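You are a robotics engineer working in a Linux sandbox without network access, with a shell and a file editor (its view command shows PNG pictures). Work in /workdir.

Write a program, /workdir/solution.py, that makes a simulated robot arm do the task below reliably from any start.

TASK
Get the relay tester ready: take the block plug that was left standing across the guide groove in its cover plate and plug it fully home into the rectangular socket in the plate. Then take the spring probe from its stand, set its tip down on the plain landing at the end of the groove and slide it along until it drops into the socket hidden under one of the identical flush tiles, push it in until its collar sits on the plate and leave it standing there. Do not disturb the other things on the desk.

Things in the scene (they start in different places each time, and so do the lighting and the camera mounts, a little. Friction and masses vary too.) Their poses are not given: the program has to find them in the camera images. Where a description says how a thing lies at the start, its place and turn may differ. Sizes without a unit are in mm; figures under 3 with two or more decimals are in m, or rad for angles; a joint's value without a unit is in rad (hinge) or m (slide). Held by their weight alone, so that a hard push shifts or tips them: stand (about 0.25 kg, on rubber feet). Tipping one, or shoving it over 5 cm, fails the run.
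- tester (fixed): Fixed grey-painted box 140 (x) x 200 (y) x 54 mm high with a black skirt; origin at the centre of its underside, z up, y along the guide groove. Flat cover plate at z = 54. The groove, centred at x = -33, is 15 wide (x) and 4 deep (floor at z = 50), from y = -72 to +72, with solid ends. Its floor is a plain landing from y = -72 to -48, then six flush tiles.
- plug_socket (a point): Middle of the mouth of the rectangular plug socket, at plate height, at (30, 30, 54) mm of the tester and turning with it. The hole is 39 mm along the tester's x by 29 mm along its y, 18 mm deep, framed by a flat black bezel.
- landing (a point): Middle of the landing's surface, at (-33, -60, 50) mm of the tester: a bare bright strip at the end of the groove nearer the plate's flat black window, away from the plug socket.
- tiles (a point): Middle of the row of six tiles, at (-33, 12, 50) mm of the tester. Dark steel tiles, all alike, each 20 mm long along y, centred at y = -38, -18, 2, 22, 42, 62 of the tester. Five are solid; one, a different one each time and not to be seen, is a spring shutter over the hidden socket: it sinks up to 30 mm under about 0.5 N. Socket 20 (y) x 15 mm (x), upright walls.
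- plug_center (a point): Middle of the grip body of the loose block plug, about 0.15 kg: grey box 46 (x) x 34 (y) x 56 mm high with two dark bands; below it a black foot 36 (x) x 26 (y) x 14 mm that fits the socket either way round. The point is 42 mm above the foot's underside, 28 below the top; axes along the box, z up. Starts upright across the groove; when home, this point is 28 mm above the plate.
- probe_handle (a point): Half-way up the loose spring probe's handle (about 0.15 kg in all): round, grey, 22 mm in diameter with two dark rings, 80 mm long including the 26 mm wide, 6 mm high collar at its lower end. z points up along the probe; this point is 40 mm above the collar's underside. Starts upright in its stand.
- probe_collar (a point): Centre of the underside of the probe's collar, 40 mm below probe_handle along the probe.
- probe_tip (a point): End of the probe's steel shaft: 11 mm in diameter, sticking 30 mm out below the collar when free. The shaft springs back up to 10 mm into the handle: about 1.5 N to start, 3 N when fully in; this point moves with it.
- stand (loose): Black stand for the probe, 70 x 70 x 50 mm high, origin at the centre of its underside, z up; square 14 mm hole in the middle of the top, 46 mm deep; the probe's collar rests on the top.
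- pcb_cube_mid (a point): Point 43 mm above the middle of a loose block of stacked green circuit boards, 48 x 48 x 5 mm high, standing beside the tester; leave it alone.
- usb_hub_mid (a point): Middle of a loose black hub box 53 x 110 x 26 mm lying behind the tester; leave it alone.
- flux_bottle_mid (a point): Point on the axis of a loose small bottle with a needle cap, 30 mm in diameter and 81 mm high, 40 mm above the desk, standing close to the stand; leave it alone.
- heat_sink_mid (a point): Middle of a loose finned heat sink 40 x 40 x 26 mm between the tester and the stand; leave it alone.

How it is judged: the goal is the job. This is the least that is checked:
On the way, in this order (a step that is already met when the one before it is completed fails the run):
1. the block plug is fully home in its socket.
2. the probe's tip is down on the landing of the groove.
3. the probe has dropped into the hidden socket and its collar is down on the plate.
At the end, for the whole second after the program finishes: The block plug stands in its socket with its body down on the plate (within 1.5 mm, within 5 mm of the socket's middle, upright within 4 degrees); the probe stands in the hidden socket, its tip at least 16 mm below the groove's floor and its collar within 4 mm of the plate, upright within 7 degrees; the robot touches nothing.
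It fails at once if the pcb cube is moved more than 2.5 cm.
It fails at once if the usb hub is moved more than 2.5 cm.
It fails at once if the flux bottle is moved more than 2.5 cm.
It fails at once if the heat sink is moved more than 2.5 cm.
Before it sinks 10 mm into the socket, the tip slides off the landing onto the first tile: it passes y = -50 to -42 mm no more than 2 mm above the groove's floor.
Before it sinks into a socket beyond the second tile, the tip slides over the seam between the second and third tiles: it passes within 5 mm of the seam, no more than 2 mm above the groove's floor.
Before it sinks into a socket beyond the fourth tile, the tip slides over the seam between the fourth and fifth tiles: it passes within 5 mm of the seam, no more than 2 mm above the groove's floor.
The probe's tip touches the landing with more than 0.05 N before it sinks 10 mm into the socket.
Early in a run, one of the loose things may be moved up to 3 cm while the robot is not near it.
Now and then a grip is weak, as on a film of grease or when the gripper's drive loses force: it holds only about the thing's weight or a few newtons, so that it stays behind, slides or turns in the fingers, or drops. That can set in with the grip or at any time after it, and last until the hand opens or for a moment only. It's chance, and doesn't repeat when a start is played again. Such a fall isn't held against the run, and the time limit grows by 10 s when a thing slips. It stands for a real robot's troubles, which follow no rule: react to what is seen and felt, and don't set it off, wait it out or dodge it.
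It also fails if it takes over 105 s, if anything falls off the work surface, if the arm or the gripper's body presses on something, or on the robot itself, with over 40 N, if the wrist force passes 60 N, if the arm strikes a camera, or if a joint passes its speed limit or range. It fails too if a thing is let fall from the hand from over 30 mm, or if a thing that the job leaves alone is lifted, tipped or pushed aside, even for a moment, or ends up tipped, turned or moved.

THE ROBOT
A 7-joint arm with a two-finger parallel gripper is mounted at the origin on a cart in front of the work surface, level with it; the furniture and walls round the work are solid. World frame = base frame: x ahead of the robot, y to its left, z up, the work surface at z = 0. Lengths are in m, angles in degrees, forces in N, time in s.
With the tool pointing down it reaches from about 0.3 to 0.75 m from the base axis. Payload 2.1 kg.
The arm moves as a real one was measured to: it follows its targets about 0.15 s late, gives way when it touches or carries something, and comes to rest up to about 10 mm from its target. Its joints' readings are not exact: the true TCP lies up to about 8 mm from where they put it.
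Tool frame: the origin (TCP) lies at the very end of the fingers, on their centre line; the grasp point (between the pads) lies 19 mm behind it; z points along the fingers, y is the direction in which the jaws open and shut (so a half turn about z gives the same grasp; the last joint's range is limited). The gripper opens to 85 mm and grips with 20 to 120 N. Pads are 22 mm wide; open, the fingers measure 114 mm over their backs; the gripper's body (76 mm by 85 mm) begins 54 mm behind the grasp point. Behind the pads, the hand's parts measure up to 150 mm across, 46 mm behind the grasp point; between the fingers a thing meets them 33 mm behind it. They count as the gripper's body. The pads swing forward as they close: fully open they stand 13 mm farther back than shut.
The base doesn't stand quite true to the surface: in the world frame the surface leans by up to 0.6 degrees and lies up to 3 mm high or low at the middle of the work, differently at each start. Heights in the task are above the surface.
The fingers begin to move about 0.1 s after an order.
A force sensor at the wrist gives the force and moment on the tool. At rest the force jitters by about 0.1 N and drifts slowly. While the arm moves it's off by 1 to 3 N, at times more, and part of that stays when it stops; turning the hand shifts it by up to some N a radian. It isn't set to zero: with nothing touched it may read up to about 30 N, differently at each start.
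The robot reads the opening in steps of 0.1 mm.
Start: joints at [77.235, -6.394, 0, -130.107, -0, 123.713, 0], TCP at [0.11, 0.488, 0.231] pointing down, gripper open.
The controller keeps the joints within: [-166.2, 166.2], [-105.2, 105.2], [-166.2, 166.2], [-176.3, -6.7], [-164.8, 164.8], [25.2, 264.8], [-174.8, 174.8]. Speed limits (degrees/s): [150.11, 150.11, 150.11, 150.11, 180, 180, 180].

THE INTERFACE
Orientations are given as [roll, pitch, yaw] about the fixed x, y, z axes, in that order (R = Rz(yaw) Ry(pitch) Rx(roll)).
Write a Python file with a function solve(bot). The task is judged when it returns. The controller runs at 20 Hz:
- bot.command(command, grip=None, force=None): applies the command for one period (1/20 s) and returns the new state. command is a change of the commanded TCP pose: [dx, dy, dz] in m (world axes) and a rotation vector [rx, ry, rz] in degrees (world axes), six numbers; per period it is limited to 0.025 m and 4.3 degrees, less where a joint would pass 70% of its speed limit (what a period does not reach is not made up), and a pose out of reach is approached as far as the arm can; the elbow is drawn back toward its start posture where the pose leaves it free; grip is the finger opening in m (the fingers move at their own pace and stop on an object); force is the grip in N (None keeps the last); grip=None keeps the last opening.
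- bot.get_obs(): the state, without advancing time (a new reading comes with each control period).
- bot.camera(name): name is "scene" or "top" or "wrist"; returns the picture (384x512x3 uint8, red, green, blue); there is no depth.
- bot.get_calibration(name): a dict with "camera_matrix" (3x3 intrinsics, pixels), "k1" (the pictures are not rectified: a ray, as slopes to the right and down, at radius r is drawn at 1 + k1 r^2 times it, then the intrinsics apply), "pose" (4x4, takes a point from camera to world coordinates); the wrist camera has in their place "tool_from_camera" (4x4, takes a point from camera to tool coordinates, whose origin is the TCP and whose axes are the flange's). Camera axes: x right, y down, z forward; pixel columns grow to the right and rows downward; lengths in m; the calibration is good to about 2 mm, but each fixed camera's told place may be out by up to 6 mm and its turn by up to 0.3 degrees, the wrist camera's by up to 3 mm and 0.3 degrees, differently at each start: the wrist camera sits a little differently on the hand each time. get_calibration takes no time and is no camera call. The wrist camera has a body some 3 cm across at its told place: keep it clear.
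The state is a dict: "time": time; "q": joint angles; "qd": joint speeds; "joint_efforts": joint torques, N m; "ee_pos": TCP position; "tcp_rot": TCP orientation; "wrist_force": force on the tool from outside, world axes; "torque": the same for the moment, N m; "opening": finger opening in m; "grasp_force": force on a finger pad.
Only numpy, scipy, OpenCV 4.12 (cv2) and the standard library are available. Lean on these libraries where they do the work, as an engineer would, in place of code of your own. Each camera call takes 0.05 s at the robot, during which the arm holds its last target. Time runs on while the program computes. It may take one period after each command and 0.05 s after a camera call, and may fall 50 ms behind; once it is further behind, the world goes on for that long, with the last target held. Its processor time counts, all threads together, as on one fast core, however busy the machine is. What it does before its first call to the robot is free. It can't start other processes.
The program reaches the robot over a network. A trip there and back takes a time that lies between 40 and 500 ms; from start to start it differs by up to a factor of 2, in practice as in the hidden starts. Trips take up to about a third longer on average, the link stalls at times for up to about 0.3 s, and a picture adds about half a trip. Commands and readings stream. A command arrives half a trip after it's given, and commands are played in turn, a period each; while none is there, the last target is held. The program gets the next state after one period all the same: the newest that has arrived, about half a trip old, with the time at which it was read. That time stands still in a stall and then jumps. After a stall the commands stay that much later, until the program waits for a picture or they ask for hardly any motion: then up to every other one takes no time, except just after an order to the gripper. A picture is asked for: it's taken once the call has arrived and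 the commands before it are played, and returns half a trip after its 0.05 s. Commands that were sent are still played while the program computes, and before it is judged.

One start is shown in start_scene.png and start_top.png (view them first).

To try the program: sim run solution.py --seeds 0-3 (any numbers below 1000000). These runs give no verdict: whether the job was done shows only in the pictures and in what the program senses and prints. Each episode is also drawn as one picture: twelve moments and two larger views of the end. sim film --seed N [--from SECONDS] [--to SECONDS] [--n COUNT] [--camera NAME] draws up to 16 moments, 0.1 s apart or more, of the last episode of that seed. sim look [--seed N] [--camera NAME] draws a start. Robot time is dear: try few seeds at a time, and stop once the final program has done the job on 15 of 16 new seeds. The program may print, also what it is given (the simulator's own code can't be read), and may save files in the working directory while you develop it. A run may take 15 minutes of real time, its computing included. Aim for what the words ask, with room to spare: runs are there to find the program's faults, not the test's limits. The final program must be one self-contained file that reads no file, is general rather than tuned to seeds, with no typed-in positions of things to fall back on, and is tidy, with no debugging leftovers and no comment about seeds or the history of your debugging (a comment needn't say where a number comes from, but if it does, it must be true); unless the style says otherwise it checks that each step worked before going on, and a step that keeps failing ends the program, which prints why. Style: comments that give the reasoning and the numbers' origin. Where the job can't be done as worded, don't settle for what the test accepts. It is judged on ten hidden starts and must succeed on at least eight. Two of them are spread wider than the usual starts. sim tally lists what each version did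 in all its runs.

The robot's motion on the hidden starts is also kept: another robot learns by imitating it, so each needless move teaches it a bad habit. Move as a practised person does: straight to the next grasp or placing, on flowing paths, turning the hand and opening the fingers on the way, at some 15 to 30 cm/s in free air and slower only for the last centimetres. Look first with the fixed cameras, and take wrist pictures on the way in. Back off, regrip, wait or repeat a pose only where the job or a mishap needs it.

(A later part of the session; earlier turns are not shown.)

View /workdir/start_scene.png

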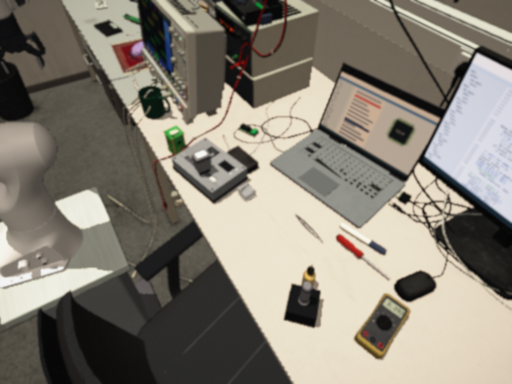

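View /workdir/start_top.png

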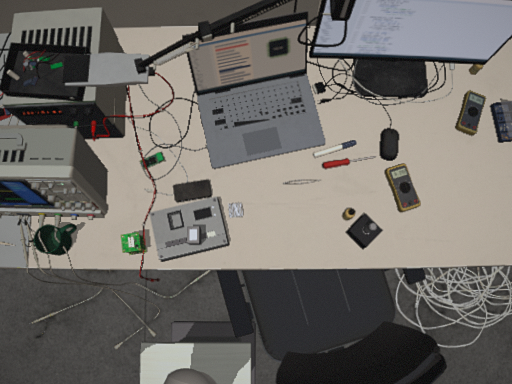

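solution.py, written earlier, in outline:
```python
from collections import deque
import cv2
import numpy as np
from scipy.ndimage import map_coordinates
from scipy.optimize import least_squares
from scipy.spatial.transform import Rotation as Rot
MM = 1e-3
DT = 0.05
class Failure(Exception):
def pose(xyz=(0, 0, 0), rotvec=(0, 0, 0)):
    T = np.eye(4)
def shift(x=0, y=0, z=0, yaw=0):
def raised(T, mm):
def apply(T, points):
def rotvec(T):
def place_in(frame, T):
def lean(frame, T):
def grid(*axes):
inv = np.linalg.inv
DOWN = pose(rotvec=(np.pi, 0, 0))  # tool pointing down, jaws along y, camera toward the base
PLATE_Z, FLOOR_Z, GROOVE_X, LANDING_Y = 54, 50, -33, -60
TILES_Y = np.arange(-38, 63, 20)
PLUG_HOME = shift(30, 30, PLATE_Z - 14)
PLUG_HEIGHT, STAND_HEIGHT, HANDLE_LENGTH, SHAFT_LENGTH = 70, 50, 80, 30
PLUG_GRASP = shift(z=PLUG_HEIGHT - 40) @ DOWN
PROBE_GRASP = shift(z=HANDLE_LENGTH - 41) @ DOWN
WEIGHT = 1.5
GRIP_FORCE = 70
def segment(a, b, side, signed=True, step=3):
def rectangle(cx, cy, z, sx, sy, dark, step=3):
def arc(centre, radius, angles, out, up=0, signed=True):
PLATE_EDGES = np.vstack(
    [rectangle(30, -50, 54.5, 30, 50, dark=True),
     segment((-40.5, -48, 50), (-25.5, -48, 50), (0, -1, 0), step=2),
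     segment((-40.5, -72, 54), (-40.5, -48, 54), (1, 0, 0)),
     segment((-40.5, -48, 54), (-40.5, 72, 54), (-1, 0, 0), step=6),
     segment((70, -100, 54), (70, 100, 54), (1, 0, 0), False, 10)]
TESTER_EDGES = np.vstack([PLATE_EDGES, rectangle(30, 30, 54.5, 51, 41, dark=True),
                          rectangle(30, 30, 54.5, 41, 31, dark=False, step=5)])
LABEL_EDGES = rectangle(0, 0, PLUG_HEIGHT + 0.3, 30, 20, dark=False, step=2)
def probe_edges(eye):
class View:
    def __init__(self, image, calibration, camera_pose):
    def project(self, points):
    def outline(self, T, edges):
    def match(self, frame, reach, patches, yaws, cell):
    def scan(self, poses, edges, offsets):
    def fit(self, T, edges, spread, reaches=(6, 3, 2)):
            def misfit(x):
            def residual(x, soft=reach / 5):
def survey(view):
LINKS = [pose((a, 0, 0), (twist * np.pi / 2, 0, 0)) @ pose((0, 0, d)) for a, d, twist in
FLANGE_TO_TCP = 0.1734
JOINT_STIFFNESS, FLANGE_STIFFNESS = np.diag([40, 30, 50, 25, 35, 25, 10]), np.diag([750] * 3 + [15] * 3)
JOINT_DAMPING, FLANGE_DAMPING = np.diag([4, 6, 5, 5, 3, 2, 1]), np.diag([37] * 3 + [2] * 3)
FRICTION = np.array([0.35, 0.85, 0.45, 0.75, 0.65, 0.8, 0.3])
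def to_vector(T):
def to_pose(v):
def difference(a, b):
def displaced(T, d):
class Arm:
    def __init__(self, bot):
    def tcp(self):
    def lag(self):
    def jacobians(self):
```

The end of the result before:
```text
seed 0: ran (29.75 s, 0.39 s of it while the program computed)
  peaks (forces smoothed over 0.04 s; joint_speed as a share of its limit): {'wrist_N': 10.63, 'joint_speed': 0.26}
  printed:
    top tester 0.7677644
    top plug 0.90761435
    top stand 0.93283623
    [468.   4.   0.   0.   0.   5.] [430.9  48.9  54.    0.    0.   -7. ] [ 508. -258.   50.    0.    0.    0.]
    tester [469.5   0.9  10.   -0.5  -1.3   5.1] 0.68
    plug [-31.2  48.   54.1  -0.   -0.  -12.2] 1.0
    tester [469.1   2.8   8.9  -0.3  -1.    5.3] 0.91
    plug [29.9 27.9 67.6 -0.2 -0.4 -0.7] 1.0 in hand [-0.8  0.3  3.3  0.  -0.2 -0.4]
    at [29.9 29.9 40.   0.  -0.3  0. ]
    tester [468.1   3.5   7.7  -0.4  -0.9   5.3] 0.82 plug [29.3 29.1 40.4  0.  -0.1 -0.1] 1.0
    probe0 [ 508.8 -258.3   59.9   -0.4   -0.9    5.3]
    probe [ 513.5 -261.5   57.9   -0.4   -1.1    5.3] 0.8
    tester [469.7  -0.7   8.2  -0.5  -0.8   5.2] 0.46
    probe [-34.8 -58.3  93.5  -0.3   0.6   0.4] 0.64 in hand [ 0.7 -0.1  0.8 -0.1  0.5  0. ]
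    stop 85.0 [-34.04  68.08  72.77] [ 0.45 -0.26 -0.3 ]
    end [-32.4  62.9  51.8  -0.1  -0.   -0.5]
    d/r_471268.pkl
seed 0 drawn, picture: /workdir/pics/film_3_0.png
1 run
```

```bash
cd /workdir; cat > lg.py <<'E'
import sys,pickle
from solution import *
np.set_printoptions(precision=1,suppress=True,linewidth=220,floatmode='fixed')
L,PP=pickle.load(open(sys.argv[1],'rb'))
a,b,k=map(float,sys.argv[2:5])
ps={p[4] for p in PP}
for i,(o,g,s,bias,grip) in enumerate(L):
    if not a<=o['time']<=b: continue
    if i in ps: print('--- picture')
    if i%k and grip is None: continue
    T=pose(o['ee_pos'],Rot.from_euler('xyz',o['tcp_rot'],degrees=True).as_rotvec())
    f=lambda v:' '.join('%6.1f'%x for x in v)
    u=[1e3]*3+[57.3]*2
    print('%5.2f'%o['time'],'g',f(g[:3,3]*1e3),'|m',f(to_vector(T)[:5]*u),'|b',f(bias[:3]*1e3),'|F',f(o['wrist_force']-L[0][0]['wrist_force']),'%.1f %.0f'%(o['opening']*1e3,o['grasp_force']),grip or '')
W=[p[1] for p in PP if p[0]=='wrist'][:12]
W+=[W[0]*0]*(-len(W)%3)
cv2.imwrite('m.png',(255*(np.vstack([np.hstack(W[i:i+3]) for i in range(0,len(W),3)])/255.)**.7).astype('u1')[:,:,::-1])
E
python3 lg.py d/r_471268.pkl 2.5 40 3
```

View /workdir/m.png

View /workdir/pics/film_3_0.png

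```text
 2.64 g  359.5  146.7  179.0 |m  275.5  257.5  196.8    0.9    0.4 |b    0.3    0.0    1.0 |F    1.4   -0.9   -0.3 85.4 0 
 2.78 g  381.7  116.3  174.3 |m  302.8  219.7  191.5    1.1    0.3 |b    0.3    0.0    1.0 |F    3.4   -0.9   -1.9 85.4 0 
 2.92 g  400.0   91.3  170.5 |m  327.3  183.8  188.4    1.5   -0.1 |b    0.3    0.0    1.0 |F    3.0   -1.8   -0.2 85.4 0 
 3.08 g  413.8   72.4  167.6 |m  351.2  147.5  184.0    1.9   -0.6 |b    0.3    0.0    1.0 |F    2.5   -0.7    0.8 85.4 0 
 3.23 g  423.2   59.5  165.6 |m  373.1  118.3  178.6    1.8   -0.8 |b    0.3    0.0    1.0 |F    2.2   -2.8   -0.3 85.4 0 
 3.39 g  428.5   52.2  164.5 |m  396.5   92.4  173.2    0.8   -0.6 |b    0.3    0.0    1.0 |F    1.5   -2.6    0.3 85.4 0 
 3.52 g  430.7   49.3  164.1 |m  412.4   73.8  169.3   -0.2   -0.4 |b    0.3    0.0    1.0 |F    2.9   -2.3   -0.6 85.4 0 
 3.69 g  430.9   48.9  164.0 |m  423.4   58.3  165.4   -0.5    0.0 |b    0.3    0.0    1.0 |F    2.0   -2.9   -0.1 85.4 0 
 3.83 g  430.9   48.9  164.0 |m  428.1   52.3  164.3   -0.3    0.2 |b    0.3    0.0    1.0 |F    2.3   -2.6    0.1 85.4 0 
--- picture
 4.44 g  430.9   48.9  163.9 |m  430.6   49.1  164.7   -0.1    0.2 |b    0.4    0.0    0.9 |F    1.9   -2.3   -0.2 85.4 0 0.058
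 4.55 g  431.1   48.7  161.3 |m  430.7   49.0  164.6   -0.1    0.2 |b    0.4   -0.0    0.8 |F    1.9   -2.2   -0.1 85.4 0 
 4.69 g  431.6   47.8  146.6 |m  430.7   49.1  164.6   -0.1    0.2 |b    0.5   -0.0    0.7 |F    1.8   -2.3   -0.1 85.4 0 
 4.85 g  432.1   46.8  121.8 |m  430.9   49.1  164.6   -0.1    0.2 |b    0.5   -0.0    0.6 |F    1.9   -2.4   -0.0 76.6 0 
 5.00 g  432.3   46.6  102.3 |m  431.2   49.2  161.1    0.0   -0.2 |b    0.5   -0.1    0.6 |F    2.2   -2.6    0.8 58.3 0 
 5.12 g  432.3   46.6   93.6 |m  431.2   48.8  150.9    0.0   -0.6 |b    0.5   -0.1    0.6 |F    1.2   -2.3    0.7 58.0 0 
 5.28 g  432.3   46.6   92.9 |m  430.3   47.9  124.6   -0.1   -1.0 |b    0.5   -0.1    0.6 |F    2.2   -2.9   -0.3 58.0 0 
 5.39 g  432.3   46.6   92.9 |m  429.8   47.4  107.1   -0.2   -1.0 |b    0.5   -0.1    0.6 |F    1.3   -1.8   -1.2 58.0 0 
 5.45 g  432.3   46.6   92.9 |m  430.0   47.3   99.7   -0.3   -1.0 |b    0.5   -0.1    0.6 |F    1.5   -2.5   -0.5 58.0 0 
 5.58 g  432.3   46.6   92.9 |m  430.9   47.1   90.1   -0.4   -1.0 |b    0.5   -0.1    0.6 |F    1.7   -2.3   -0.5 58.0 0 
 5.75 g  432.3   46.6   92.9 |m  431.9   47.0   89.1   -0.4   -1.1 |b    0.5   -0.1    0.6 |F    2.0   -2.5    0.3 56.7 0 
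 5.88 g  432.3   46.6   93.1 |m  432.2   46.6   89.2   -0.4   -1.2 |b    0.5   -0.1    0.9 |F    1.9   -2.4    0.0 37.2 0 
 6.03 g  432.3   46.6   97.2 |m  432.5   46.6   89.6   -0.4   -1.3 |b    0.4   -0.1    1.8 |F    1.9   -2.2   -1.5 33.2 70 
 6.19 g  435.0   46.0  104.5 |m  432.3   46.6   89.5   -0.4   -1.3 |b    0.4   -0.1    2.4 |F    1.9   -2.3   -1.6 33.2 70 
 6.35 g  448.7   43.3  107.3 |m  432.5   46.6   90.0   -0.4   -1.3 |b    0.4   -0.1    2.8 |F    1.8   -2.3   -1.7 33.2 70 
 6.50 g  469.8   39.0  107.8 |m  432.6   47.1   94.7   -0.3   -1.3 |b    0.4   -0.2    3.0 |F    0.9   -2.5   -2.3 33.2 70 
 6.63 g  487.8   35.4  108.1 |m  436.8   47.0  102.8   -0.3   -1.4 |b    0.0   -0.3    2.8 |F    1.1   -2.1   -1.3 33.2 70 
 6.80 g  494.9   34.0  105.8 |m  450.5   42.9  111.2   -0.4   -1.6 |b    0.0   -0.3    2.8 |F    0.9   -2.3   -1.4 33.2 70 
 6.92 g  495.1   34.0  102.6 |m  466.6   37.7  113.6   -0.5   -1.8 |b    0.0   -0.3    2.8 |F    0.8   -1.9   -0.2 33.2 70 
 7.10 g  495.1   34.0  102.3 |m  488.4   32.3  111.2   -0.7   -1.7 |b    0.0   -0.3    2.8 |F    2.9   -2.0   -0.7 33.2 70 
--- picture
 7.73 g  495.1   34.0  102.3 |m  495.4   33.8  103.5   -0.5   -1.2 |b   -0.1   -0.0    2.6 |F    2.0   -1.8   -1.4 33.2 70 
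 7.89 g  495.5   34.6   99.1 |m  495.4   33.9  103.5   -0.5   -1.2 |b   -0.2   -0.0    2.6 |F    2.0   -1.9   -1.4 33.2 70 
 8.03 g  495.9   35.5   94.5 |m  495.3   33.9  103.4   -0.5   -1.2 |b   -0.2    0.0    2.6 |F    1.9   -1.9   -1.5 33.2 70 
 8.19 g  496.0   35.6   91.4 |m  495.3   34.0  103.4   -0.5   -1.2 |b   -0.3    0.0    2.6 |F    2.0   -1.7   -1.2 33.2 70 
 8.33 g  496.0   35.6   85.8 |m  494.8   34.6  101.8   -0.4   -1.1 |b   -0.3   -0.1    2.6 |F    1.9   -2.4   -0.9 33.2 70 
 8.48 g  496.0   35.6   78.9 |m  494.3   35.3   97.5   -0.4   -0.9 |b   -0.0   -0.2    2.6 |F    1.7   -2.0   -1.2 33.2 70 
 8.64 g  496.0   35.6   73.7 |m  494.5   35.6   93.3   -0.4   -0.8 |b    0.3   -0.2    2.6 |F    1.8   -2.3   -1.5 33.2 70 
 8.77 g  496.0   35.6   71.9 |m  494.9   35.6   89.6   -0.3   -0.8 |b    0.5   -0.1    2.6 |F    2.2   -1.8    1.1 33.2 70 
 8.93 g  496.0   35.6   71.9 |m  495.1   35.6   83.0   -0.3   -1.0 |b    0.6   -0.1    2.6 |F    1.6   -1.8   -1.0 33.2 70 
 9.09 g  496.0   35.6   71.9 |m  495.2   35.5   75.7   -0.3   -0.9 |b    0.7   -0.1    2.6 |F  -10.5   -2.9   34.0 33.2 74 
 9.19 g  496.0   35.6   71.9 |m  495.8   35.6   75.9   -0.3   -1.0 |b    0.7   -0.1    2.6 |F    1.0   -1.9    1.9 33.2 70 0.058
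 9.23 g  496.0   35.6   71.9 |m  495.8   35.6   75.8   -0.3   -1.0 |b    0.7   -0.1    2.6 |F    1.3   -1.9    1.5 33.2 70 
--- picture
 9.86 g  496.0   35.6   72.9 |m  494.9   35.5   74.2   -0.3   -0.9 |b    0.9   -0.1    2.1 |F    1.8   -1.9    0.1 58.0 0 
10.01 g  496.0   35.6   83.6 |m  495.0   35.5   74.2   -0.3   -0.9 |b    1.2   -0.0    1.6 |F    1.9   -2.0    0.2 58.0 0 
10.17 g  496.0   35.6  106.3 |m  494.9   35.5   74.2   -0.3   -0.9 |b    1.3   -0.0    1.3 |F    1.8   -1.9    0.2 58.0 0 
10.32 g  496.1   33.7  132.5 |m  494.9   35.8   74.3   -0.3   -0.9 |b    1.5   -0.0    1.8 |F    1.9   -2.1   -0.2 58.0 0 
10.45 g  496.6   22.3  151.7 |m  494.7   36.4   78.4   -0.2   -0.8 |b    1.6   -0.1    1.9 |F    1.6   -1.5   -1.6 58.0 0 
10.60 g  497.6   -2.8  159.0 |m  496.4   37.1   98.2    0.0   -0.9 |b    1.6   -0.1    1.9 |F    2.4   -2.2   -0.9 58.0 0 
10.77 g  499.2  -40.9  161.3 |m  497.6   35.1  132.7    0.2   -1.2 |b    1.6   -0.1    1.9 |F    1.3   -2.0    1.0 58.0 0 
10.92 g  501.1  -88.1  164.1 |m  496.6   25.5  156.0    0.3   -1.3 |b    1.6   -0.1    1.9 |F    2.5   -1.3    0.9 58.0 0 
11.05 g  503.2 -138.3  167.0 |m  496.2    4.9  162.7    0.3   -1.3 |b    1.6   -0.1    1.9 |F    2.9   -0.4    0.8 58.0 0 
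11.22 g  505.1 -185.0  169.7 |m  495.5  -38.4  164.0    0.3   -1.3 |b    1.6   -0.1    1.9 |F    1.0   -0.4   -1.6 58.0 0 
11.35 g  506.7 -222.1  171.8 |m  495.2  -81.3  168.1    0.2   -1.5 |b    1.6   -0.1    1.9 |F    1.1   -2.1    0.3 58.0 0 
11.50 g  507.7 -246.1  173.2 |m  497.0 -132.2  174.2   -0.2   -1.7 |b    1.6   -0.1    1.9 |F    1.7   -2.5   -1.8 58.0 0 
11.67 g  508.1 -256.5  173.8 |m  501.2 -185.1  175.8   -0.7   -1.3 |b    1.6   -0.1    1.9 |F    1.9   -3.1    0.9 58.0 0 
11.79 g  508.2 -258.0  173.9 |m  504.1 -217.6  174.2   -0.9   -1.0 |b    1.6   -0.1    1.9 |F    1.4   -3.1    0.2 58.0 0 
11.96 g  508.2 -258.0  173.9 |m  506.8 -247.1  173.8   -0.8   -0.7 |b    1.6   -0.1    1.9 |F    2.7   -3.0   -0.3 58.0 0 
--- picture
12.49 g  508.2 -258.0  173.8 |m  509.5 -257.6  174.8   -0.6   -0.6 |b    1.4   -0.1    1.8 |F    1.7   -1.6    0.0 58.0 0 0.05
12.57 g  508.5 -258.3  171.2 |m  509.3 -258.0  174.8   -0.6   -0.6 |b    1.2   -0.2    1.6 |F    1.8   -1.7    0.0 58.0 0 
12.73 g  510.1 -259.4  155.9 |m  509.2 -258.1  174.7   -0.6   -0.6 |b    1.0   -0.1    1.5 |F    1.7   -1.8   -0.0 58.0 0 
12.89 g  511.9 -260.7  129.2 |m  509.2 -258.0  174.7   -0.5   -0.6 |b    0.9   -0.1    1.3 |F    1.9   -1.8    0.1 50.1 0 
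13.03 g  512.6 -261.2  107.1 |m  509.5 -258.1  172.7   -0.4   -0.7 |b    0.7   -0.1    1.3 |F    2.1   -2.3    0.8 50.0 0 
13.19 g  512.7 -261.2   97.8 |m  510.0 -258.4  157.1   -0.2   -0.9 |b    0.7   -0.1    1.3 |F    1.8   -1.5    1.5 50.0 0 
13.33 g  512.7 -261.2   96.9 |m  510.5 -258.9  130.1   -0.1   -0.9 |b    0.7   -0.1    1.3 |F    2.2   -1.9   -0.0 50.0 0 
13.44 g  512.7 -261.2   96.9 |m  510.8 -259.5  109.5   -0.1   -0.8 |b    0.7   -0.1    1.3 |F    1.4   -1.2   -0.4 50.0 0 
13.47 g  512.7 -261.2   96.9 |m  511.0 -259.7  104.5   -0.2   -0.7 |b    0.7   -0.1    1.3 |F    1.2   -1.5   -0.6 50.0 0 
13.63 g  512.7 -261.2   96.9 |m  512.2 -260.6   93.2   -0.3   -0.8 |b    0.7   -0.1    1.3 |F    1.8   -1.9   -1.0 50.0 0 
13.78 g  512.7 -261.2   96.9 |m  513.0 -261.4   93.4   -0.3   -1.0 |b    0.7   -0.1    1.3 |F    1.9   -1.9    0.2 48.5 0 
13.93 g  512.7 -261.2   97.0 |m  513.2 -261.4   93.4   -0.3   -1.1 |b    0.7   -0.1    1.7 |F    1.8   -2.0    0.1 27.9 0 
14.09 g  512.7 -261.2  103.6 |m  513.6 -260.7   93.6   -0.2   -1.2 |b    0.5   -0.1    2.5 |F    1.8   -1.8   -0.6 20.3 68 
14.22 g  512.7 -261.2  123.1 |m  513.6 -260.7   93.6   -0.1   -1.2 |b    0.3   -0.3    3.0 |F    1.6   -1.6    0.6 20.3 69 
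14.38 g  512.7 -261.2  150.2 |m  514.0 -260.7   94.4   -0.1   -1.3 |b    0.1   -0.4    3.5 |F    1.8   -2.1   -2.2 20.3 68 
14.53 g  512.3 -260.3  173.8 |m  514.0 -260.1  100.6   -0.1   -1.4 |b   -0.1   -0.4    3.6 |F    2.0   -1.9   -3.0 20.3 68 
14.68 g  508.4 -249.6  185.3 |m  513.8 -260.5  119.8   -0.1   -1.5 |b   -0.1   -0.4    3.6 |F    1.7   -1.9   -2.7 20.3 68 
14.82 g  498.8 -223.3  185.9 |m  515.0 -260.9  147.6   -0.2   -1.6 |b   -0.1   -0.4    3.6 |F    1.5   -1.5   -1.1 20.3 68 
14.99 g  484.6 -184.1  184.9 |m  512.9 -258.2  179.6   -0.2   -1.8 |b   -0.1   -0.4    3.6 |F    1.1   -2.4   -1.1 20.3 68 
15.14 g  468.4 -139.8  183.7 |m  510.9 -248.8  191.2   -0.4   -2.2 |b   -0.1   -0.4    3.6 |F    1.6   -2.9   -0.5 20.3 68 
15.28 g  453.9  -99.8  182.7 |m  500.1 -225.1  188.3   -0.0   -1.3 |b   -0.1   -0.4    3.6 |F    2.1   -2.7   -2.1 20.3 68 
15.43 g  443.8  -72.2  182.0 |m  486.9 -188.6  185.0    0.1   -0.8 |b   -0.1   -0.4    3.6 |F    3.1   -2.6   -1.9 20.3 68 
15.59 g  439.4  -60.3  178.2 |m  468.6 -135.5  184.7   -0.0   -0.5 |b   -0.1   -0.4    3.6 |F    2.4   -2.2   -1.8 20.3 68 
15.74 g  438.9  -58.9  165.2 |m  452.0  -94.8  185.2   -0.4   -0.4 |b   -0.1   -0.4    3.6 |F    2.8   -0.6   -1.2 20.3 68 
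15.88 g  438.9  -58.9  149.5 |m  441.1  -70.8  184.8   -0.9   -0.4 |b   -0.1   -0.4    3.6 |F    2.0   -0.4   -1.9 20.3 68 
16.02 g  438.9  -58.9  141.3 |m  437.3  -61.2  181.8   -1.0   -0.6 |b   -0.1   -0.4    3.6 |F    1.8   -1.3   -1.2 20.3 68 
16.19 g  438.9  -58.9  140.6 |m  436.5  -60.4  169.7   -1.0   -0.8 |b   -0.1   -0.4    3.6 |F    2.1   -2.1   -1.4 20.3 68 
--- picture
16.84 g  438.9  -58.9  140.6 |m  437.9  -60.8  139.8   -0.7   -0.8 |b    0.0   -0.2    3.7 |F    1.9   -1.7   -1.8 20.3 68 
17.02 g  439.2  -60.5  138.0 |m  438.0  -60.9  139.9   -0.7   -0.8 |b    0.3    0.2    3.9 |F    1.8   -1.7   -1.9 20.3 68 
17.17 g  439.5  -62.4  134.1 |m  438.0  -60.9  139.9   -0.7   -0.8 |b    0.4    0.6    4.0 |F    1.8   -1.8   -1.8 20.3 68 
17.29 g  439.6  -62.7  128.8 |m  438.0  -60.9  139.9   -0.7   -0.8 |b    0.6    0.7    3.8 |F    1.7   -1.8   -1.8 20.3 68 
17.47 g  439.7  -62.8  122.2 |m  438.9  -62.0  140.0   -0.6   -1.0 |b    0.7    0.9    3.6 |F    2.0   -1.9   -1.8 20.3 68 
17.62 g  439.7  -62.8  119.4 |m  438.4  -63.8  137.5   -0.6   -1.2 |b    0.7    1.4    3.4 |F    1.9   -1.6   -1.7 20.3 68 
17.75 g  439.7  -62.8  119.4 |m  438.2  -64.2  132.6   -0.6   -1.3 |b    1.0    1.8    3.4 |F    1.6   -1.9   -1.6 20.3 68 
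17.92 g  439.7  -62.8  119.4 |m  439.3  -63.6  125.1   -0.5   -1.4 |b    1.2    1.9    3.6 |F    2.9   -1.4   -1.1 20.3 69 
--- picture
18.53 g  439.5  -60.3  119.4 |m  439.6  -63.3  121.2   -0.4   -1.4 |b    1.2    1.9    3.2 |F    2.2   -2.3    0.4 20.3 69 
18.69 g  439.2  -56.5  119.3 |m  439.7  -63.3  121.2   -0.4   -1.4 |b    1.3    1.9    2.8 |F    2.2   -2.3    0.3 20.3 69 
18.84 g  438.8  -52.8  119.3 |m  439.6  -63.2  121.2   -0.4   -1.4 |b    1.3    1.9    2.5 |F    2.0   -2.3    0.2 20.3 69 
19.00 g  438.5  -49.1  119.3 |m  439.5  -60.4  120.8   -0.4   -1.3 |b    1.3    1.9    2.2 |F    1.8   -2.8    0.2 20.3 69 
19.12 g  438.1  -45.3  119.2 |m  439.3  -57.2  120.3   -0.4   -1.3 |b    1.3    1.9    2.1 |F    1.7   -2.4    0.7 20.3 69 
19.30 g  437.8  -41.6  119.2 |m  438.9  -52.8  119.7   -0.4   -1.2 |b    1.2    1.9    2.0 |F    1.5   -2.4    0.4 20.3 69 
19.42 g  437.4  -37.9  119.2 |m  438.8  -50.1  119.3   -0.4   -1.1 |b    1.2    1.9    2.0 |F    1.9   -2.4    0.4 20.3 69 
19.58 g  437.1  -34.1  119.1 |m  438.7  -46.4  118.8   -0.3   -1.1 |b    1.1    1.9    2.1 |F    2.2   -2.3    0.5 20.3 69 
19.75 g  436.8  -30.4  119.1 |m  438.6  -42.5  118.3   -0.3   -1.1 |b    1.0    1.9    2.2 |F    1.6   -2.5    0.8 20.3 69 
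19.90 g  436.4  -26.7  119.1 |m  438.5  -38.9  117.9   -0.3   -1.1 |b    0.9    1.9    2.5 |F    1.4   -2.6    0.7 20.3 69 
20.03 g  436.1  -22.9  119.0 |m  438.3  -35.9  117.8   -0.3   -1.1 |b    0.7    1.9    2.7 |F    1.9   -2.5    0.6 20.3 69 
20.20 g  435.7  -19.2  119.0 |m  437.9  -32.0  118.1   -0.3   -1.2 |b    0.5    1.9    2.9 |F    1.9   -2.6    0.8 20.3 69 
20.34 g  435.4  -15.5  119.0 |m  437.5  -28.6  118.3   -0.3   -1.2 |b    0.3    1.9    3.0 |F    2.0   -2.6    0.6 20.3 69 
20.49 g  435.1  -11.7  118.9 |m  436.9  -24.9  118.5   -0.3   -1.2 |b    0.2    1.9    3.1 |F    1.7   -2.5    0.5 20.3 69 
20.63 g  434.7   -8.0  118.9 |m  436.4  -21.4  118.6   -0.3   -1.3 |b    0.2    1.9    3.2 |F    2.1   -2.7    0.4 20.3 69 
20.80 g  434.4   -4.3  118.9 |m  435.9  -17.3  118.7   -0.3   -1.3 |b    0.1    1.9    3.2 |F    1.8   -2.6    0.7 20.3 69 
20.93 g  434.0   -0.5  118.8 |m  435.5  -13.9  118.8   -0.3   -1.3 |b    0.1    1.9    3.3 |F    1.7   -2.7    0.4 20.3 69 
21.09 g  433.7    3.2  118.8 |m  435.0  -10.1  118.8   -0.4   -1.3 |b    0.1    1.9    3.3 |F    2.2   -2.5    0.6 20.3 69 
21.23 g  433.4    6.9  118.8 |m  434.7   -6.6  118.8   -0.4   -1.3 |b    0.1    1.9    3.3 |F    2.4   -2.5    0.7 20.3 69 
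21.38 g  433.0   10.7  118.8 |m  434.3   -2.8  118.8   -0.3   -1.3 |b    0.1    1.9    3.3 |F    1.7   -2.3    0.6 20.3 69 
21.55 g  432.7   14.4  118.7 |m  433.9    1.4  118.8   -0.3   -1.3 |b    0.0    1.9    3.3 |F    1.5   -2.1    0.6 20.3 69 
21.69 g  432.3   18.1  118.7 |m  433.7    5.0  118.8   -0.3   -1.3 |b    0.0    1.9    3.3 |F    1.7   -2.3    0.7 20.3 69 
21.82 g  432.0   21.9  118.7 |m  433.4    8.4  118.8   -0.3   -1.3 |b   -0.0    1.9    3.3 |F    2.4   -2.4    0.5 20.3 69 
22.00 g  431.6   25.6  118.6 |m  433.0   12.8  118.7   -0.2   -1.3 |b   -0.0    1.9    3.3 |F    1.7   -2.2    0.9 20.3 69 
22.13 g  431.3   29.3  118.6 |m  432.7   16.1  118.7   -0.2   -1.3 |b   -0.1    1.9    3.3 |F    1.9   -2.5    0.6 20.3 69 
22.30 g  431.0   33.1  118.6 |m  432.3   20.3  118.7   -0.2   -1.3 |b   -0.1    1.9    3.3 |F    2.0   -2.1    0.6 20.3 69 
22.45 g  430.6   36.8  118.5 |m  431.9   24.1  118.6   -0.2   -1.3 |b   -0.1    1.9    3.3 |F    1.9   -2.2    0.7 20.3 69 
22.59 g  430.3   40.5  118.5 |m  431.6   27.7  118.6   -0.2   -1.3 |b   -0.2    1.9    3.3 |F    1.6   -2.4    0.9 20.3 69 
22.75 g  429.9   44.3  118.5 |m  431.3   31.6  118.6   -0.2   -1.3 |b   -0.2    1.9    3.3 |F    1.8   -2.3    0.8 20.3 69 
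22.89 g  429.6   48.0  118.4 |m  430.9   35.2  118.6   -0.2   -1.3 |b   -0.2    1.9    3.3 |F    2.1   -2.0    0.7 20.3 69 
23.02 g  429.3   51.7  118.4 |m  430.6   38.4  118.6   -0.2   -1.3 |b   -0.2    1.9    3.3 |F    1.6   -2.2    0.8 20.3 69 
23.18 g  428.9   55.5  118.4 |m  430.2   42.6  118.5   -0.2   -1.3 |b   -0.3    1.9    3.3 |F    1.5   -2.3    0.4 20.3 69 
23.34 g  428.6   59.2  118.3 |m  429.8   46.6  118.6   -0.2   -1.3 |b   -0.3    1.9    3.3 |F    2.1   -2.4    0.7 20.3 69 
23.50 g  428.2   62.9  118.3 |m  429.3   50.5  118.5   -0.2   -1.3 |b   -0.3    1.9    3.3 |F    1.8   -2.0    0.5 20.3 69 
23.63 g  427.9   66.7  118.3 |m  429.0   53.9  118.6   -0.2   -1.3 |b   -0.3    1.9    3.2 |F    2.1   -2.4    0.5 20.3 69 
23.79 g  427.5   70.4  118.2 |m  427.8   58.5  118.1   -0.2   -1.3 |b   -0.2    1.9    3.2 |F    2.5   -1.6   -1.9 20.3 69 
23.92 g  427.2   74.2  118.2 |m  427.4   61.5  118.0   -0.2   -1.3 |b    0.0    1.9    3.3 |F    2.5   -2.3   -1.8 20.3 69 
24.06 g  426.9   77.9  118.2 |m  427.0   64.6  118.0   -0.2   -1.3 |b    0.2    1.9    3.4 |F    2.3   -2.0   -2.0 20.3 69 
24.06 g  426.5   81.6  118.1 |m  427.0   64.6  118.0   -0.2   -1.3 |b    0.4    1.9    3.4 |F    2.3   -2.0   -2.0 20.3 69 
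24.38 g  426.6   80.4  118.1 |m  426.8   66.5  118.1   -0.2   -1.3 |b    0.5    2.4    3.4 |F    2.8   -7.8   -1.6 20.3 69 
24.54 g  427.2   74.7  117.9 |m  426.8   66.6  118.1   -0.3   -1.4 |b    0.6    3.7    3.4 |F    2.8   -8.1   -1.5 20.3 69 
24.70 g  427.9   66.5  117.6 |m  426.8   67.2  118.2   -0.4   -1.4 |b    0.6    5.6    3.4 |F    2.7  -10.6   -1.7 20.3 69 
24.84 g  428.5   60.4  115.7 |m  426.8   67.7  118.2   -0.7   -1.4 |b    0.6    7.1    3.4 |F    3.1  -12.4   -1.6 20.3 70 
24.99 g  428.7   58.7  109.3 |m  426.8   67.8  118.2   -0.8   -1.4 |b    0.8    6.7    3.4 |F    2.7  -12.2   -1.6 20.3 70 
25.13 g  428.9   58.6  101.2 |m  426.8   67.3  118.2   -0.8   -1.4 |b    1.0    6.1    3.4 |F    2.4   -8.0   -1.9 20.3 69 
25.27 g  428.9   58.6   96.1 |m  426.9   66.6  118.2   -0.7   -1.4 |b    1.2    6.2    3.4 |F    2.2   -3.4   -1.6 20.3 69 
25.44 g  428.9   58.5   95.3 |m  427.1   65.0  117.6   -0.7   -1.4 |b    1.4    5.8    3.4 |F    1.8   -1.4   -1.4 20.3 69 
25.57 g  428.9   58.5   95.3 |m  427.5   61.8  114.0   -0.6   -1.3 |b    1.6    4.8    3.4 |F    2.3   -2.3   -1.2 20.3 69 
25.74 g  428.9   58.5   95.3 |m  427.7   61.1  104.8   -0.5   -1.3 |b    1.8    4.4    3.4 |F    1.6   -1.8   -0.8 20.3 69 0.05
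--- picture
26.53 g  428.9   58.5   95.5 |m  429.4   59.5   97.1   -0.4   -1.3 |b    1.9    4.2    3.4 |F    1.8   -1.9    0.0 50.0 0 
26.70 g  428.9   58.5  101.9 |m  429.4   59.7   97.1   -0.3   -1.3 |b    1.8    3.9    3.4 |F    1.7   -1.8   -0.0 50.0 0 
26.85 g  428.9   58.5  120.1 |m  429.4   59.7   97.2   -0.3   -1.4 |b    1.7    3.7    3.4 |F    1.6   -1.8    0.1 50.0 0 
26.92 g  428.9   58.5  143.2 |m  429.4   59.7   97.1   -0.3   -1.3 |b    1.6    3.5    3.4 |F    1.8   -1.9    0.0 50.0 0 
27.16 g  428.9   58.5  160.2 |m  430.6   60.2  102.9    0.1   -1.3 |b    1.6    3.4    3.4 |F    1.5   -2.5   -0.7 50.0 0 
27.31 g  428.9   58.5  165.3 |m  431.9   60.4  114.2    0.3   -1.4 |b    1.6    3.4    3.4 |F    2.0   -1.9   -0.2 50.0 0 
27.44 g  428.9   58.5  165.3 |m  430.6   60.5  119.0    0.2   -1.2 |b    1.6    3.4    3.4 |F    1.6   -1.9   -1.1 50.0 0 
27.59 g  428.9   58.5  165.3 |m  432.2   60.4  136.0    0.2   -1.2 |b    1.6    3.4    3.4 |F    1.8   -1.0   -0.4 50.0 0
```

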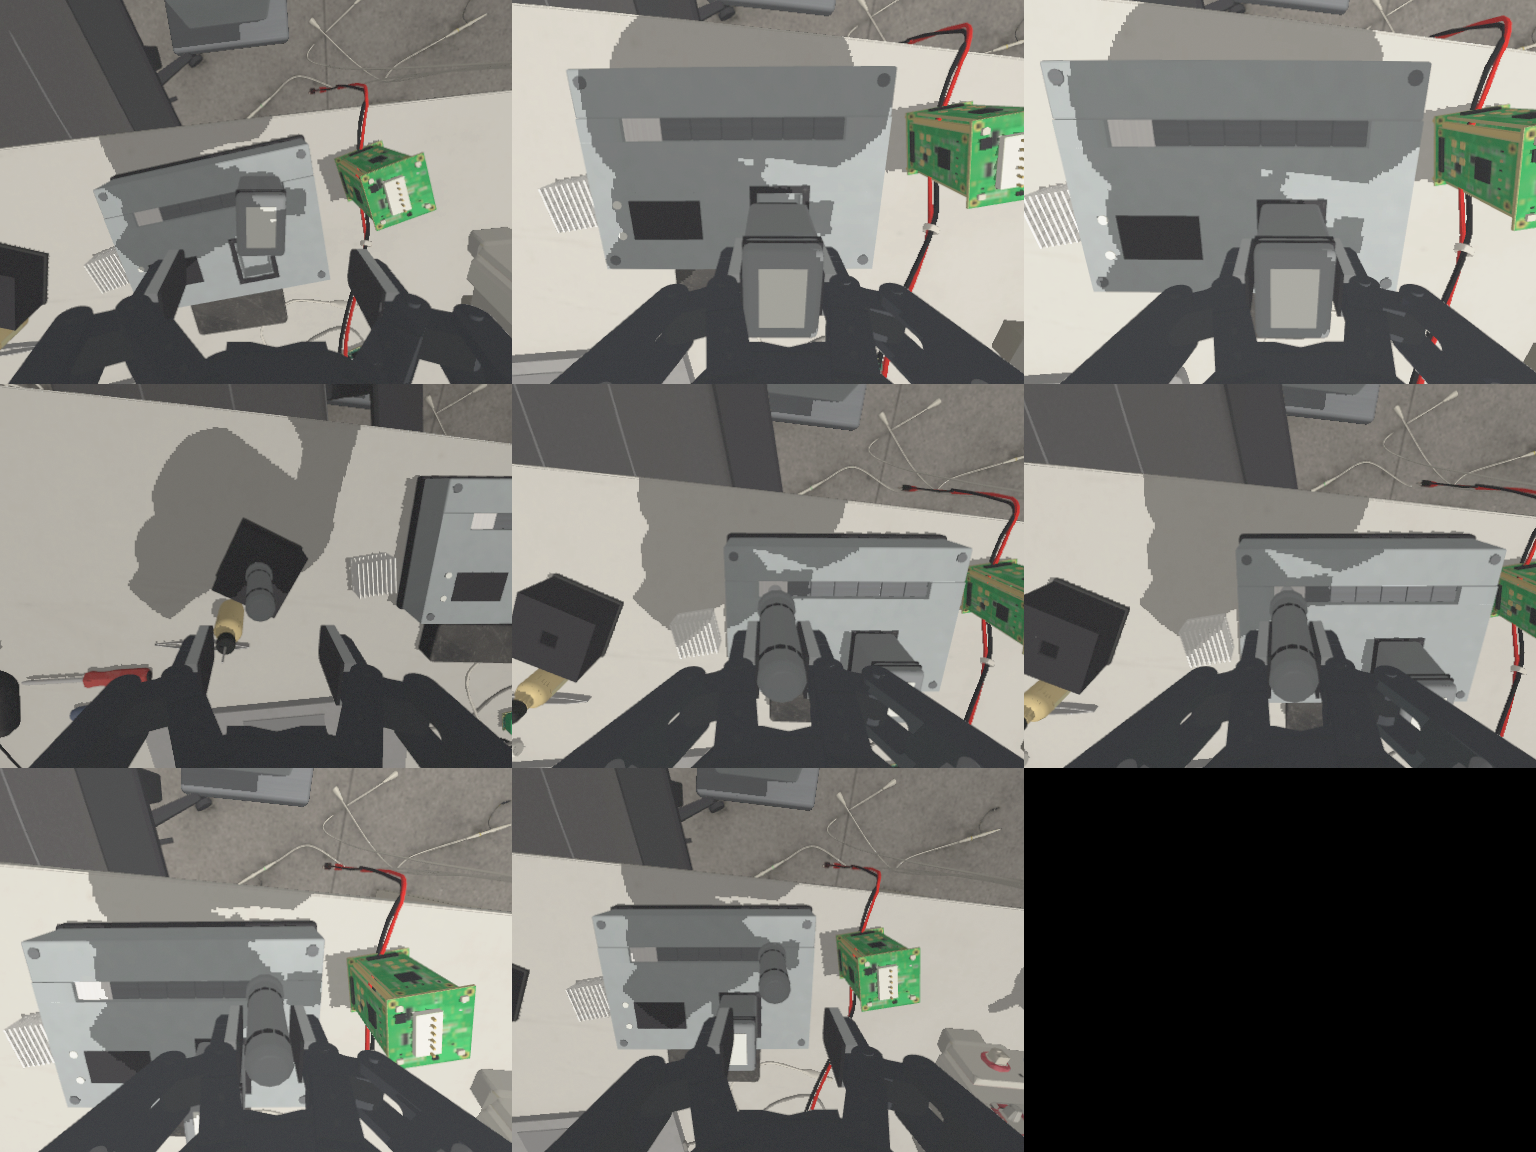

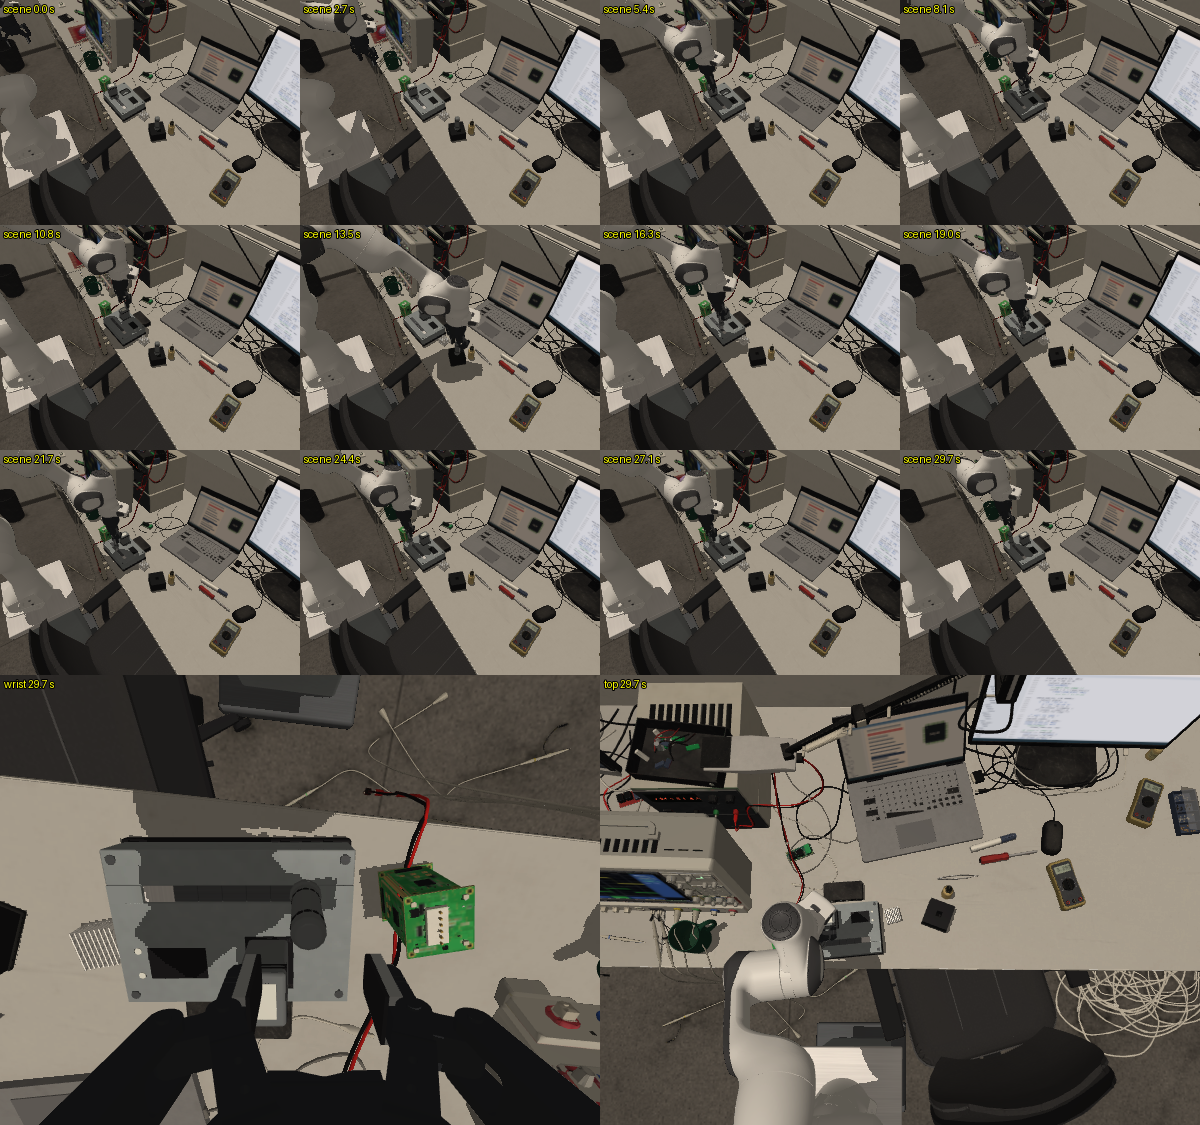

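```bash
cd /workdir; cat > t1.py <<'E'
from solution import *
import pickle
np.set_printoptions(linewidth=220,precision=1)
L,PP=pickle.load(open('d/r_471268.pkl','rb'))
def V(k):
    n,im,o,c,_=PP[k];return View(im,c,pose(o['ee_pos'],Rot.from_euler('xyz',o['tcp_rot'],degrees=True).as_rotvec())@c['tool_from_camera']),im
T0=pose([.469,.002,.008],np.radians([-.4,-.9,5.3]))
def prof(v,T,pts,z):
    uv=v.project(apply(T,pts*MM));p=map_coordinates(v.grey,[uv[...,1],uv[...,0]],order=3).mean(1)
    print(' '.join('%g:%d'%(a,b) for a,b in zip(z,p)))
for k in (7,8):
    v,im=V(k);T,q=v.fit(T0,PLATE_EDGES,(5,5,5,1,1,1));P(T,q)
    pr=T@shift(-33,62,54);e=probe_edges(place_in(pr,v.pose));e=np.vstack([e[:11],e[22:]])
    pr,q=v.fit(pr,e,(3,3,.01,.01,.01,.01));P(inv(T)@pr,q)
    eye=place_in(pr,v.pose);a=np.arctan2(eye[1],eye[0])+np.linspace(-.3,.3,9);z=np.r_[np.arange(16,26,.5),np.arange(62,73,.5)]
    prof(v,pr,np.stack(np.broadcast_arrays(11*np.cos(a),11*np.sin(a),z[:,None]),-1),z)
    r=np.arange(7,14,.5);prof(v,pr,np.stack(np.broadcast_arrays(-r[:,None]*np.cos(a),-r[:,None]*np.sin(a),80),-1),r)
for k in (2,3):
    v,im=V(k);T,q=v.fit(T0,PLATE_EDGES,(5,5,5,1,1,1))
    pl,q=v.fit(T@PLUG_HOME@shift(z=27*(k==2)),LABEL_EDGES,(5,5,5,.3,.3,3),(14,6,3,2));P(inv(T)@pl,q)
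    z=np.r_[np.arange(8,20,1),np.arange(52,70,.5)];prof(v,pl,np.stack(np.broadcast_arrays(-23,np.linspace(-8,8,9),z[:,None]),-1),z)
def Z(k,x,y,w,h,f=5): return cv2.resize((255*(PP[k][1][y:y+h,x:x+w]/255.)**.6).astype('u1'),None,fx=f,fy=f,interpolation=cv2.INTER_CUBIC)
cv2.imwrite('m.png',np.hstack([Z(2,215,175,110,170),Z(5,230,175,80,170),Z(7,230,175,80,170)])[:,:,::-1])
E
python3 t1.py
```

View /workdir/m.png

```text
[468.7   1.7   8.7  -0.4  -1.1   5.2] 0.66
[-32.2  60.5  54.    0.    0.    0. ] 0.58
16:65 16.5:60 17:55 17.5:51 18:46 18.5:44 19:43 19.5:45 20:48 20.5:53 21:58 21.5:62 22:66 22.5:69 23:71 23.5:71 24:72 24.5:72 25:72 25.5:72 62:72 62.5:72 63:70 63.5:65 64:57 64.5:47 65:40 65.5:36 66:35 66.5:37 67:42 67.5:52 68:62 68.5:69 69:72 69.5:72 70:72 70.5:72 71:72 71.5:72 72:72 72.5:72
7:79 7.5:91 8:125 8.5:161 9:172 9.5:173 10:172 10.5:172 11:172 11.5:171 12:172 12.5:172 13:172 13.5:172
[468.9   0.4   9.8  -0.6  -1.2   5.2] 0.9
[-32.5  60.5  54.    0.    0.    0. ] 0.88
16:50 16.5:48 17:47 17.5:45 18:44 18.5:44 19:44 19.5:44 20:44 20.5:45 21:46 21.5:48 22:49 22.5:51 23:52 23.5:54 24:55 24.5:56 25:57 25.5:58 62:57 62.5:55 63:53 63.5:51 64:47 64.5:44 65:41 65.5:39 66:38 66.5:37 67:38 67.5:41 68:44 68.5:47 69:51 69.5:53 70:55 70.5:57 71:58 71.5:59 72:59 72.5:59
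7:64 7.5:64 8:70 8.5:86 9:111 9.5:131 10:141 10.5:144 11:145 11.5:145 12:145 12.5:145 13:145 13.5:145
[29.3 28.2 67.9 -0.  -0.2 -0.7] 1.0
8:97 9:94 10:91 11:88 12:84 13:73 14:60 15:51 16:51 17:57 18:64 19:67 52:68 52.5:69 53:69 53.5:69 54:69 54.5:69 55:68 55.5:66 56:61 56.5:53 57:43 57.5:36 58:33 58.5:37 59:45 59.5:53 60:56 60.5:52 61:43 61.5:35 62:31 62.5:34 63:45 63.5:57 64:65 64.5:68 65:69 65.5:69 66:69 66.5:69 67:69 67.5:69 68:70 68.5:70 69:71 69.5:72
[29.3 29.1 40.5  0.  -0.1 -0.1] 1.0
8:106 9:83 10:61 11:46 12:39 13:35 14:35 15:38 16:46 17:59 18:68 19:72 52:74 52.5:74 53:74 53.5:74 54:74 54.5:73 55:73 55.5:71 56:66 56.5:58 57:48 57.5:40 58:36 58.5:40 59:48 59.5:57 60:61 60.5:56 61:47 61.5:39 62:34 62.5:36 63:46 63.5:59 64:68 64.5:73 65:74 65.5:74 66:74 66.5:74 67:74 67.5:74 68:75 68.5:75 69:76 69.5:77
```

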